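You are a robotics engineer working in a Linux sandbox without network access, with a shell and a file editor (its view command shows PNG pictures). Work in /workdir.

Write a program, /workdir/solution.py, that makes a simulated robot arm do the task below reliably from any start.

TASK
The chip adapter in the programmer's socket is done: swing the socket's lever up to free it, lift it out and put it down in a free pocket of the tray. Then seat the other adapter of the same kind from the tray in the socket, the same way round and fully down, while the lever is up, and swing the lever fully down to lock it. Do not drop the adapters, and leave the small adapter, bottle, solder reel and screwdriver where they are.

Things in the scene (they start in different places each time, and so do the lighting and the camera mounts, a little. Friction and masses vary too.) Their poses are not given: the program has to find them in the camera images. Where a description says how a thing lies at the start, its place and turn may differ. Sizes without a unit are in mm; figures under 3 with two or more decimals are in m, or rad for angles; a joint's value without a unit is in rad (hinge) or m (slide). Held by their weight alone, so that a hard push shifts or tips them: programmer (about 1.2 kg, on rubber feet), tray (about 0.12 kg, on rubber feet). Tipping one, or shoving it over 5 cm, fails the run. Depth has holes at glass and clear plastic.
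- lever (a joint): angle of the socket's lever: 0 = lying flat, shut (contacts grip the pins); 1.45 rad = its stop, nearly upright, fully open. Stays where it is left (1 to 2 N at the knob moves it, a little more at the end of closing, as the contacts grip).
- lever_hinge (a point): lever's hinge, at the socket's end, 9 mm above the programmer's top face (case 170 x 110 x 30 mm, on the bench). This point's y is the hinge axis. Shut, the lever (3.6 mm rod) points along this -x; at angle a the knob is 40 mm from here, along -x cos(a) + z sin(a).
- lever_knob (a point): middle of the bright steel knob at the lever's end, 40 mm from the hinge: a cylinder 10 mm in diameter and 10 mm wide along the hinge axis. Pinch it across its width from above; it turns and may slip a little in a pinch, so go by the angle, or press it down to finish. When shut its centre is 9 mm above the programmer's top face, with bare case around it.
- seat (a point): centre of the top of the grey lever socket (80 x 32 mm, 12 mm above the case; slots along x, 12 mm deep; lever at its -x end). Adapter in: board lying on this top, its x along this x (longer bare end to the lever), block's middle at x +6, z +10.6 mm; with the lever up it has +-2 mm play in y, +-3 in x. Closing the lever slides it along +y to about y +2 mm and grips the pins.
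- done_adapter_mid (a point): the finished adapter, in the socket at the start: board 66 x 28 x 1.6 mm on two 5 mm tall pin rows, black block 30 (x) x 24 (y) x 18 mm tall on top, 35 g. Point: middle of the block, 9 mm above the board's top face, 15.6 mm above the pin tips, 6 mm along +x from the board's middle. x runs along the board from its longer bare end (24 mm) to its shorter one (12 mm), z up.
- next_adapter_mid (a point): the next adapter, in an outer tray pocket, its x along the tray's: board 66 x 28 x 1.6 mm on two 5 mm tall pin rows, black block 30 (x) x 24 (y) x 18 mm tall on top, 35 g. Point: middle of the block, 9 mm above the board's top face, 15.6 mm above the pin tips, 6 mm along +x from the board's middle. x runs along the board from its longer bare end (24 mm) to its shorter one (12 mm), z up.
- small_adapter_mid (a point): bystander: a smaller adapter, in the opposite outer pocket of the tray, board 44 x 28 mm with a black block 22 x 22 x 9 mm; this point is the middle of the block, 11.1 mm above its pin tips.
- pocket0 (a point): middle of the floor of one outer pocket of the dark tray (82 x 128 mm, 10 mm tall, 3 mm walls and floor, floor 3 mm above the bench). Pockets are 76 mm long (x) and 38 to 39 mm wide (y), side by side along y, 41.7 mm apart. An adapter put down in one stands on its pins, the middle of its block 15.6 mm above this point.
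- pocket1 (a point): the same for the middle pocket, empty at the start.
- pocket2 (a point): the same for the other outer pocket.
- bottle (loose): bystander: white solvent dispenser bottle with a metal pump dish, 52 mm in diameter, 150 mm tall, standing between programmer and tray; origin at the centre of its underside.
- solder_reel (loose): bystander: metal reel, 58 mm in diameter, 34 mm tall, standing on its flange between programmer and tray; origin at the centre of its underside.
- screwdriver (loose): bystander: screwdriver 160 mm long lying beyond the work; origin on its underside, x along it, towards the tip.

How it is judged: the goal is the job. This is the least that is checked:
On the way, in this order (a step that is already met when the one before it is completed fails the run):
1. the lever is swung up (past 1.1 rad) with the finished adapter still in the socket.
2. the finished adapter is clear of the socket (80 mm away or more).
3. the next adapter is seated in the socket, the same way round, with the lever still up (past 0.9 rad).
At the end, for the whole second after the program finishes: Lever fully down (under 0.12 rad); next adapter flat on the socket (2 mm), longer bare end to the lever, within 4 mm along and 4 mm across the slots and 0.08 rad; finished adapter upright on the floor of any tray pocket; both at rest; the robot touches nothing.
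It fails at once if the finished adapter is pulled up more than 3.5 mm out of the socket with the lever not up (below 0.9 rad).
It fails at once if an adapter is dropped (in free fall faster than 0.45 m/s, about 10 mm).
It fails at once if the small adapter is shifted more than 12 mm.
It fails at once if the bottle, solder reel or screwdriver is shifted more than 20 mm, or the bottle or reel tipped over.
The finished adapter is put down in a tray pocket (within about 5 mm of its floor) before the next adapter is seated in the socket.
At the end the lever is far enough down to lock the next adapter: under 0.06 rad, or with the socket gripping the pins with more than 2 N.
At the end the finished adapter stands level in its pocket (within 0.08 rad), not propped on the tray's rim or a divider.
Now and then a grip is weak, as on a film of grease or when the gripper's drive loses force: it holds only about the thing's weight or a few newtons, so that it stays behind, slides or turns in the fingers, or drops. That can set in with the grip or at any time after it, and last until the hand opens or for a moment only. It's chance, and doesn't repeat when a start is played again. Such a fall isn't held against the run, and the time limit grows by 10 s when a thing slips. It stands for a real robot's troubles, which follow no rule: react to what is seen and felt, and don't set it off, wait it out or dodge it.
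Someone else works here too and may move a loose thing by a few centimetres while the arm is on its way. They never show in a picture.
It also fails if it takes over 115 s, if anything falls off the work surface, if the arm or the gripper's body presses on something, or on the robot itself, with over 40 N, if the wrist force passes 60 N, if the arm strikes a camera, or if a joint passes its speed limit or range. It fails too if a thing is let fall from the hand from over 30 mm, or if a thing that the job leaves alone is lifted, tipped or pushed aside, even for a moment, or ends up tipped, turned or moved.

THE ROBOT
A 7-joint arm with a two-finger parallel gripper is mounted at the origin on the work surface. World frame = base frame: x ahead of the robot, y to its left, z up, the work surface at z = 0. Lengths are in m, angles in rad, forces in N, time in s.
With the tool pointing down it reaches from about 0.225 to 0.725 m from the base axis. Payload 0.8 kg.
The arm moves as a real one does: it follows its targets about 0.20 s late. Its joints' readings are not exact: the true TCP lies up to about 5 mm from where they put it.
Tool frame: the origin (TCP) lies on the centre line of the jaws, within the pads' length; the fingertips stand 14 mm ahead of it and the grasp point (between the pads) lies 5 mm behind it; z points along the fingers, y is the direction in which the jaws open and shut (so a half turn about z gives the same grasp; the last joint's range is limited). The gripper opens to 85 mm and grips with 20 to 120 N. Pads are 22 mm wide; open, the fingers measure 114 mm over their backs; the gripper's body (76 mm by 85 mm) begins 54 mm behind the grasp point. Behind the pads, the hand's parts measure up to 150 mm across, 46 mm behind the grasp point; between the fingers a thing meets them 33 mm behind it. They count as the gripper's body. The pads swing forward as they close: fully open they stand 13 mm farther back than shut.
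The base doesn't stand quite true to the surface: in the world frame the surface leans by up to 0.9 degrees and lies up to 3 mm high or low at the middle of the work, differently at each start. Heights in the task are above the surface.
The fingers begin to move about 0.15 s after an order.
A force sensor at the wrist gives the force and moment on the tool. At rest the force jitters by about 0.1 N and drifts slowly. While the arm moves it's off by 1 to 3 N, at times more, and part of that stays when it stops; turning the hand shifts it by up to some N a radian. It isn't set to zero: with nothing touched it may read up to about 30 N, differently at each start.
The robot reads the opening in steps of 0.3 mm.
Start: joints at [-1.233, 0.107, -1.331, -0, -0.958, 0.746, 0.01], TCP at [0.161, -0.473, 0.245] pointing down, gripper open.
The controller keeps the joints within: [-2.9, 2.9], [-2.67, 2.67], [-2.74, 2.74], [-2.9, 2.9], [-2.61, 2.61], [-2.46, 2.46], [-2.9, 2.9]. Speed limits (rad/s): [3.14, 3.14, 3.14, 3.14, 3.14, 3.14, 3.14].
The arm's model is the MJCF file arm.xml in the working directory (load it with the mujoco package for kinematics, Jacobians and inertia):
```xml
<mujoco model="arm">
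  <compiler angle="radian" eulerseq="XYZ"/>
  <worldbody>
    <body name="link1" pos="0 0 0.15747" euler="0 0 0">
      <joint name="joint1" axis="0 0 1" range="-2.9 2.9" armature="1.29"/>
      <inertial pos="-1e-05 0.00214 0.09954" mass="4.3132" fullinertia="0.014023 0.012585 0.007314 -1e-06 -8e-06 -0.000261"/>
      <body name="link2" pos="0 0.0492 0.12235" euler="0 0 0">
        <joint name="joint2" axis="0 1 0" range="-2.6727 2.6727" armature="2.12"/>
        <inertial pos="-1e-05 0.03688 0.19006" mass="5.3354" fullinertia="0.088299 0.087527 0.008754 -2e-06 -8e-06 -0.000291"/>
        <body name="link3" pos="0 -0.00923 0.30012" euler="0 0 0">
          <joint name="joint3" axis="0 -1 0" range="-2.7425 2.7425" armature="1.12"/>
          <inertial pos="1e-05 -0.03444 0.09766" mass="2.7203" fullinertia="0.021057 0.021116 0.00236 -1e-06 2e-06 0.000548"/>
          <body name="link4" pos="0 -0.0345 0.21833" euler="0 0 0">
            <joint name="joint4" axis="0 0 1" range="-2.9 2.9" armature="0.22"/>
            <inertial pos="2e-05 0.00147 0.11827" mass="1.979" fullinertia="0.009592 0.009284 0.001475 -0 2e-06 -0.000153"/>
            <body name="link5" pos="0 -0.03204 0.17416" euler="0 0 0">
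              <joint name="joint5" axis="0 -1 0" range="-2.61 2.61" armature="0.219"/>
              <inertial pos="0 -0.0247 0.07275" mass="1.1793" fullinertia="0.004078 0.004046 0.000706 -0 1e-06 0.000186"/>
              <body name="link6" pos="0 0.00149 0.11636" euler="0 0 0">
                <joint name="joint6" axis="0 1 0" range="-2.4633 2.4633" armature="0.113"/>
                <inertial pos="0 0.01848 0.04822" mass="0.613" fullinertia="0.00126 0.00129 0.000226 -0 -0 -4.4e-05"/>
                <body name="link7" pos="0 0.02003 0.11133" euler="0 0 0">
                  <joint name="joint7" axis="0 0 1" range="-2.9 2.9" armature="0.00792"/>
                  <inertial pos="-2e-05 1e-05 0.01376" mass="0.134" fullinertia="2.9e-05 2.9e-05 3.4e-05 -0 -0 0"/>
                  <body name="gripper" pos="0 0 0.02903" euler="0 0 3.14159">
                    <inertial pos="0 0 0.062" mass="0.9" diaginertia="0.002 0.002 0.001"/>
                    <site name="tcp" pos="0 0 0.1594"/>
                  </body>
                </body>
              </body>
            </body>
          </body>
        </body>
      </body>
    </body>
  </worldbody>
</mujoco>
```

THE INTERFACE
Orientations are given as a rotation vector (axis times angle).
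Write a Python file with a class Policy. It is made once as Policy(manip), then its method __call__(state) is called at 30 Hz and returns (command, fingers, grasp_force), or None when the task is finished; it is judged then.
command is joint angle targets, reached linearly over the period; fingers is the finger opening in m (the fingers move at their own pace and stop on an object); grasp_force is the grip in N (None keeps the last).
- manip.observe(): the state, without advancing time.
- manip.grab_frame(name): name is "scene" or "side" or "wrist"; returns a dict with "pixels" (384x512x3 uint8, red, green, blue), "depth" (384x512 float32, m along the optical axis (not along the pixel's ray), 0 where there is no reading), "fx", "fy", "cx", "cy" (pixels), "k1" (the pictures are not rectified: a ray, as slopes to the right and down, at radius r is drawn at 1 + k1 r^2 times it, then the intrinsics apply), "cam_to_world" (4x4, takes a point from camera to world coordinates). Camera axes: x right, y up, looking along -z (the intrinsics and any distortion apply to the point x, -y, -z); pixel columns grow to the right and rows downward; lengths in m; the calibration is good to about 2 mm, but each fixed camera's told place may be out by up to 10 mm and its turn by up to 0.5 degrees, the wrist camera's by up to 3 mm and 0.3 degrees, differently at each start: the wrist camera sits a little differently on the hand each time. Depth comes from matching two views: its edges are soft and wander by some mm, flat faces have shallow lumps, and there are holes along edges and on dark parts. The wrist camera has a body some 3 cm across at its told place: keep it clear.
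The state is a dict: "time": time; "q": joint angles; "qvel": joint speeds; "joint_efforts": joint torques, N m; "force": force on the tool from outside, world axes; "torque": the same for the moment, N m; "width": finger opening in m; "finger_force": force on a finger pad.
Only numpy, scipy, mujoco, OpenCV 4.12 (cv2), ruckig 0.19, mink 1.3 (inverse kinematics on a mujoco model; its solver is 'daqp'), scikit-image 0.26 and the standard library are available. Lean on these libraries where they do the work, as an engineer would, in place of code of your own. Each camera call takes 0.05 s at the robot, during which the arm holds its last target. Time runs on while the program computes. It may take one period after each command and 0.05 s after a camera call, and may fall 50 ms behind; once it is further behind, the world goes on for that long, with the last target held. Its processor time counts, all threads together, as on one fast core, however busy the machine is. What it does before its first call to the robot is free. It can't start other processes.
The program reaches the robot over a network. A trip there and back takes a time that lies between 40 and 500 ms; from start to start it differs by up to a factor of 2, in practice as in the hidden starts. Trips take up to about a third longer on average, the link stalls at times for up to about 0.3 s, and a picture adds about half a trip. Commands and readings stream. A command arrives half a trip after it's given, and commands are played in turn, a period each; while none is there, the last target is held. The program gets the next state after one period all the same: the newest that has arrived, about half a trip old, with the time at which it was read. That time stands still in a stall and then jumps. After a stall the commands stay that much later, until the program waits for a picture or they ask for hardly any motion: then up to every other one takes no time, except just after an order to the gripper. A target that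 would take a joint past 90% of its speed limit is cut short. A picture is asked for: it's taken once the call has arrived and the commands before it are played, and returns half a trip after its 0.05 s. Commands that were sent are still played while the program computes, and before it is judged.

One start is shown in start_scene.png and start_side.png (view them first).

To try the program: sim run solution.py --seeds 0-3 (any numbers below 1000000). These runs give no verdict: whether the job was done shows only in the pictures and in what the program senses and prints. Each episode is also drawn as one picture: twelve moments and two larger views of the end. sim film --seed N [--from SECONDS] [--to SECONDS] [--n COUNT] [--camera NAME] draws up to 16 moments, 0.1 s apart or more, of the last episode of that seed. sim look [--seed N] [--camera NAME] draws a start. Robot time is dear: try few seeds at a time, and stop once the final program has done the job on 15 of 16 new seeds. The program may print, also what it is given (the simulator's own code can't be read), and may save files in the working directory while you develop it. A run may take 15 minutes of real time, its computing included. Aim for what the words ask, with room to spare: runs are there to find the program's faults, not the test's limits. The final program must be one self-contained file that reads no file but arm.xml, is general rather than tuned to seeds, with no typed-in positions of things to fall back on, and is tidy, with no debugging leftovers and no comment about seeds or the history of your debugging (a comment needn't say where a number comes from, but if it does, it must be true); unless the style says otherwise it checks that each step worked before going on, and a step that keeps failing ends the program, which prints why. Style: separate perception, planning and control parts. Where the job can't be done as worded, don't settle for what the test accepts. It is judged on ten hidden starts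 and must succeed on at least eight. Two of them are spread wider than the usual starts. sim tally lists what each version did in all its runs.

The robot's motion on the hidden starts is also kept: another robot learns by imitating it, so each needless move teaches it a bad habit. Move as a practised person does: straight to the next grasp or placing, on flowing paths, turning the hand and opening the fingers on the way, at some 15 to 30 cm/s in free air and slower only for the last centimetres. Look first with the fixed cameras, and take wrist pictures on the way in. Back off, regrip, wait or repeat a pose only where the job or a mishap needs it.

View /workdir/start_scene.png

View /workdir/start_side.png

```bash
cd /workdir; ls -la; sim --help; sim run --help; sim film --help; sim look --help; nproc; free -g; python -V
```

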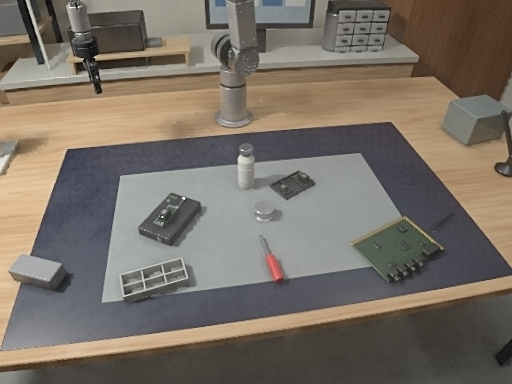

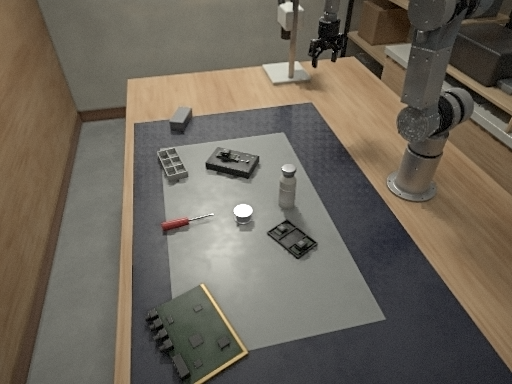

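```text
total 552
drwxr-xr-x  3 agent agent   4096 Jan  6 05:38 .
drwxr-xr-x 23 root  root    4096 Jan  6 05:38 ..
-rw-r--r--  1 agent agent   2409 Jan  1  1970 arm.xml
drwxr-xr-x  2 agent agent   4096 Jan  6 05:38 pics
-rw-r--r--  1 agent agent 263236 Jan  1  1970 start_scene.png
-rw-r--r--  1 agent agent 279690 Jan  1  1970 start_side.png
usage: sim [-h] {run,look,film,tally} ...

positional arguments:
  {run,look,film,tally}

options:
  -h, --help            show this help message and exit
usage: sim run [-h] [--seeds SEEDS] [--film] program

positional arguments:
  program

options:
  -h, --help     show this help message and exit
  --seeds SEEDS
  --film
usage: sim film [-h] [--seed SEED] [--from START] [--to STOP] [--n N]
                [--camera CAMERA]

options:
  -h, --help       show this help message and exit
  --seed SEED
  --from START
  --to STOP
  --n N
  --camera CAMERA
usage: sim look [-h] [--seed SEED] [--camera CAMERA]

options:
  -h, --help       show this help message and exit
  --seed SEED
  --camera CAMERA
4
               total        used        free      shared  buff/cache   available
Mem:               7           0           7           0           0           7
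Swap:              0           0           0
Python 3.13.15
```

```bash
cd /workdir; for s in 1 2 3 4 5 6; do sim look --seed $s; done; sim look --seed 1 --camera wrist; ls -la pics; sim tally; python -c "import matplotlib; print(matplotlib.__version__)"; pip list 2>/dev/null
```

```text
picture: /workdir/pics/look_1.png
picture: /workdir/pics/look_2.png
picture: /workdir/pics/look_3.png
picture: /workdir/pics/look_4.png
picture: /workdir/pics/look_5.png
picture: /workdir/pics/look_6.png
picture: /workdir/pics/look_7.png
total 1844
drwxr-xr-x 2 agent agent   4096 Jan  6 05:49 .
drwxr-xr-x 3 agent agent   4096 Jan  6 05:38 ..
-rw-r--r-- 1 agent agent 275589 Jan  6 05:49 look_1.png
-rw-r--r-- 1 agent agent 267100 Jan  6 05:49 look_2.png
-rw-r--r-- 1 agent agent 267049 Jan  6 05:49 look_3.png
-rw-r--r-- 1 agent agent 271665 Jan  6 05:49 look_4.png
-rw-r--r-- 1 agent agent 268365 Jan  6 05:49 look_5.png
-rw-r--r-- 1 agent agent 267650 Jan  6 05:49 look_6.png
-rw-r--r-- 1 agent agent 243825 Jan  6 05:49 look_7.png
no runs yet
Traceback (most recent call last):
  File "<string>", line 1, in <module>
    import matplotlib; print(matplotlib.__version__)
    ^^^^^^^^^^^^^^^^^
ModuleNotFoundError: No module named 'matplotlib'
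```

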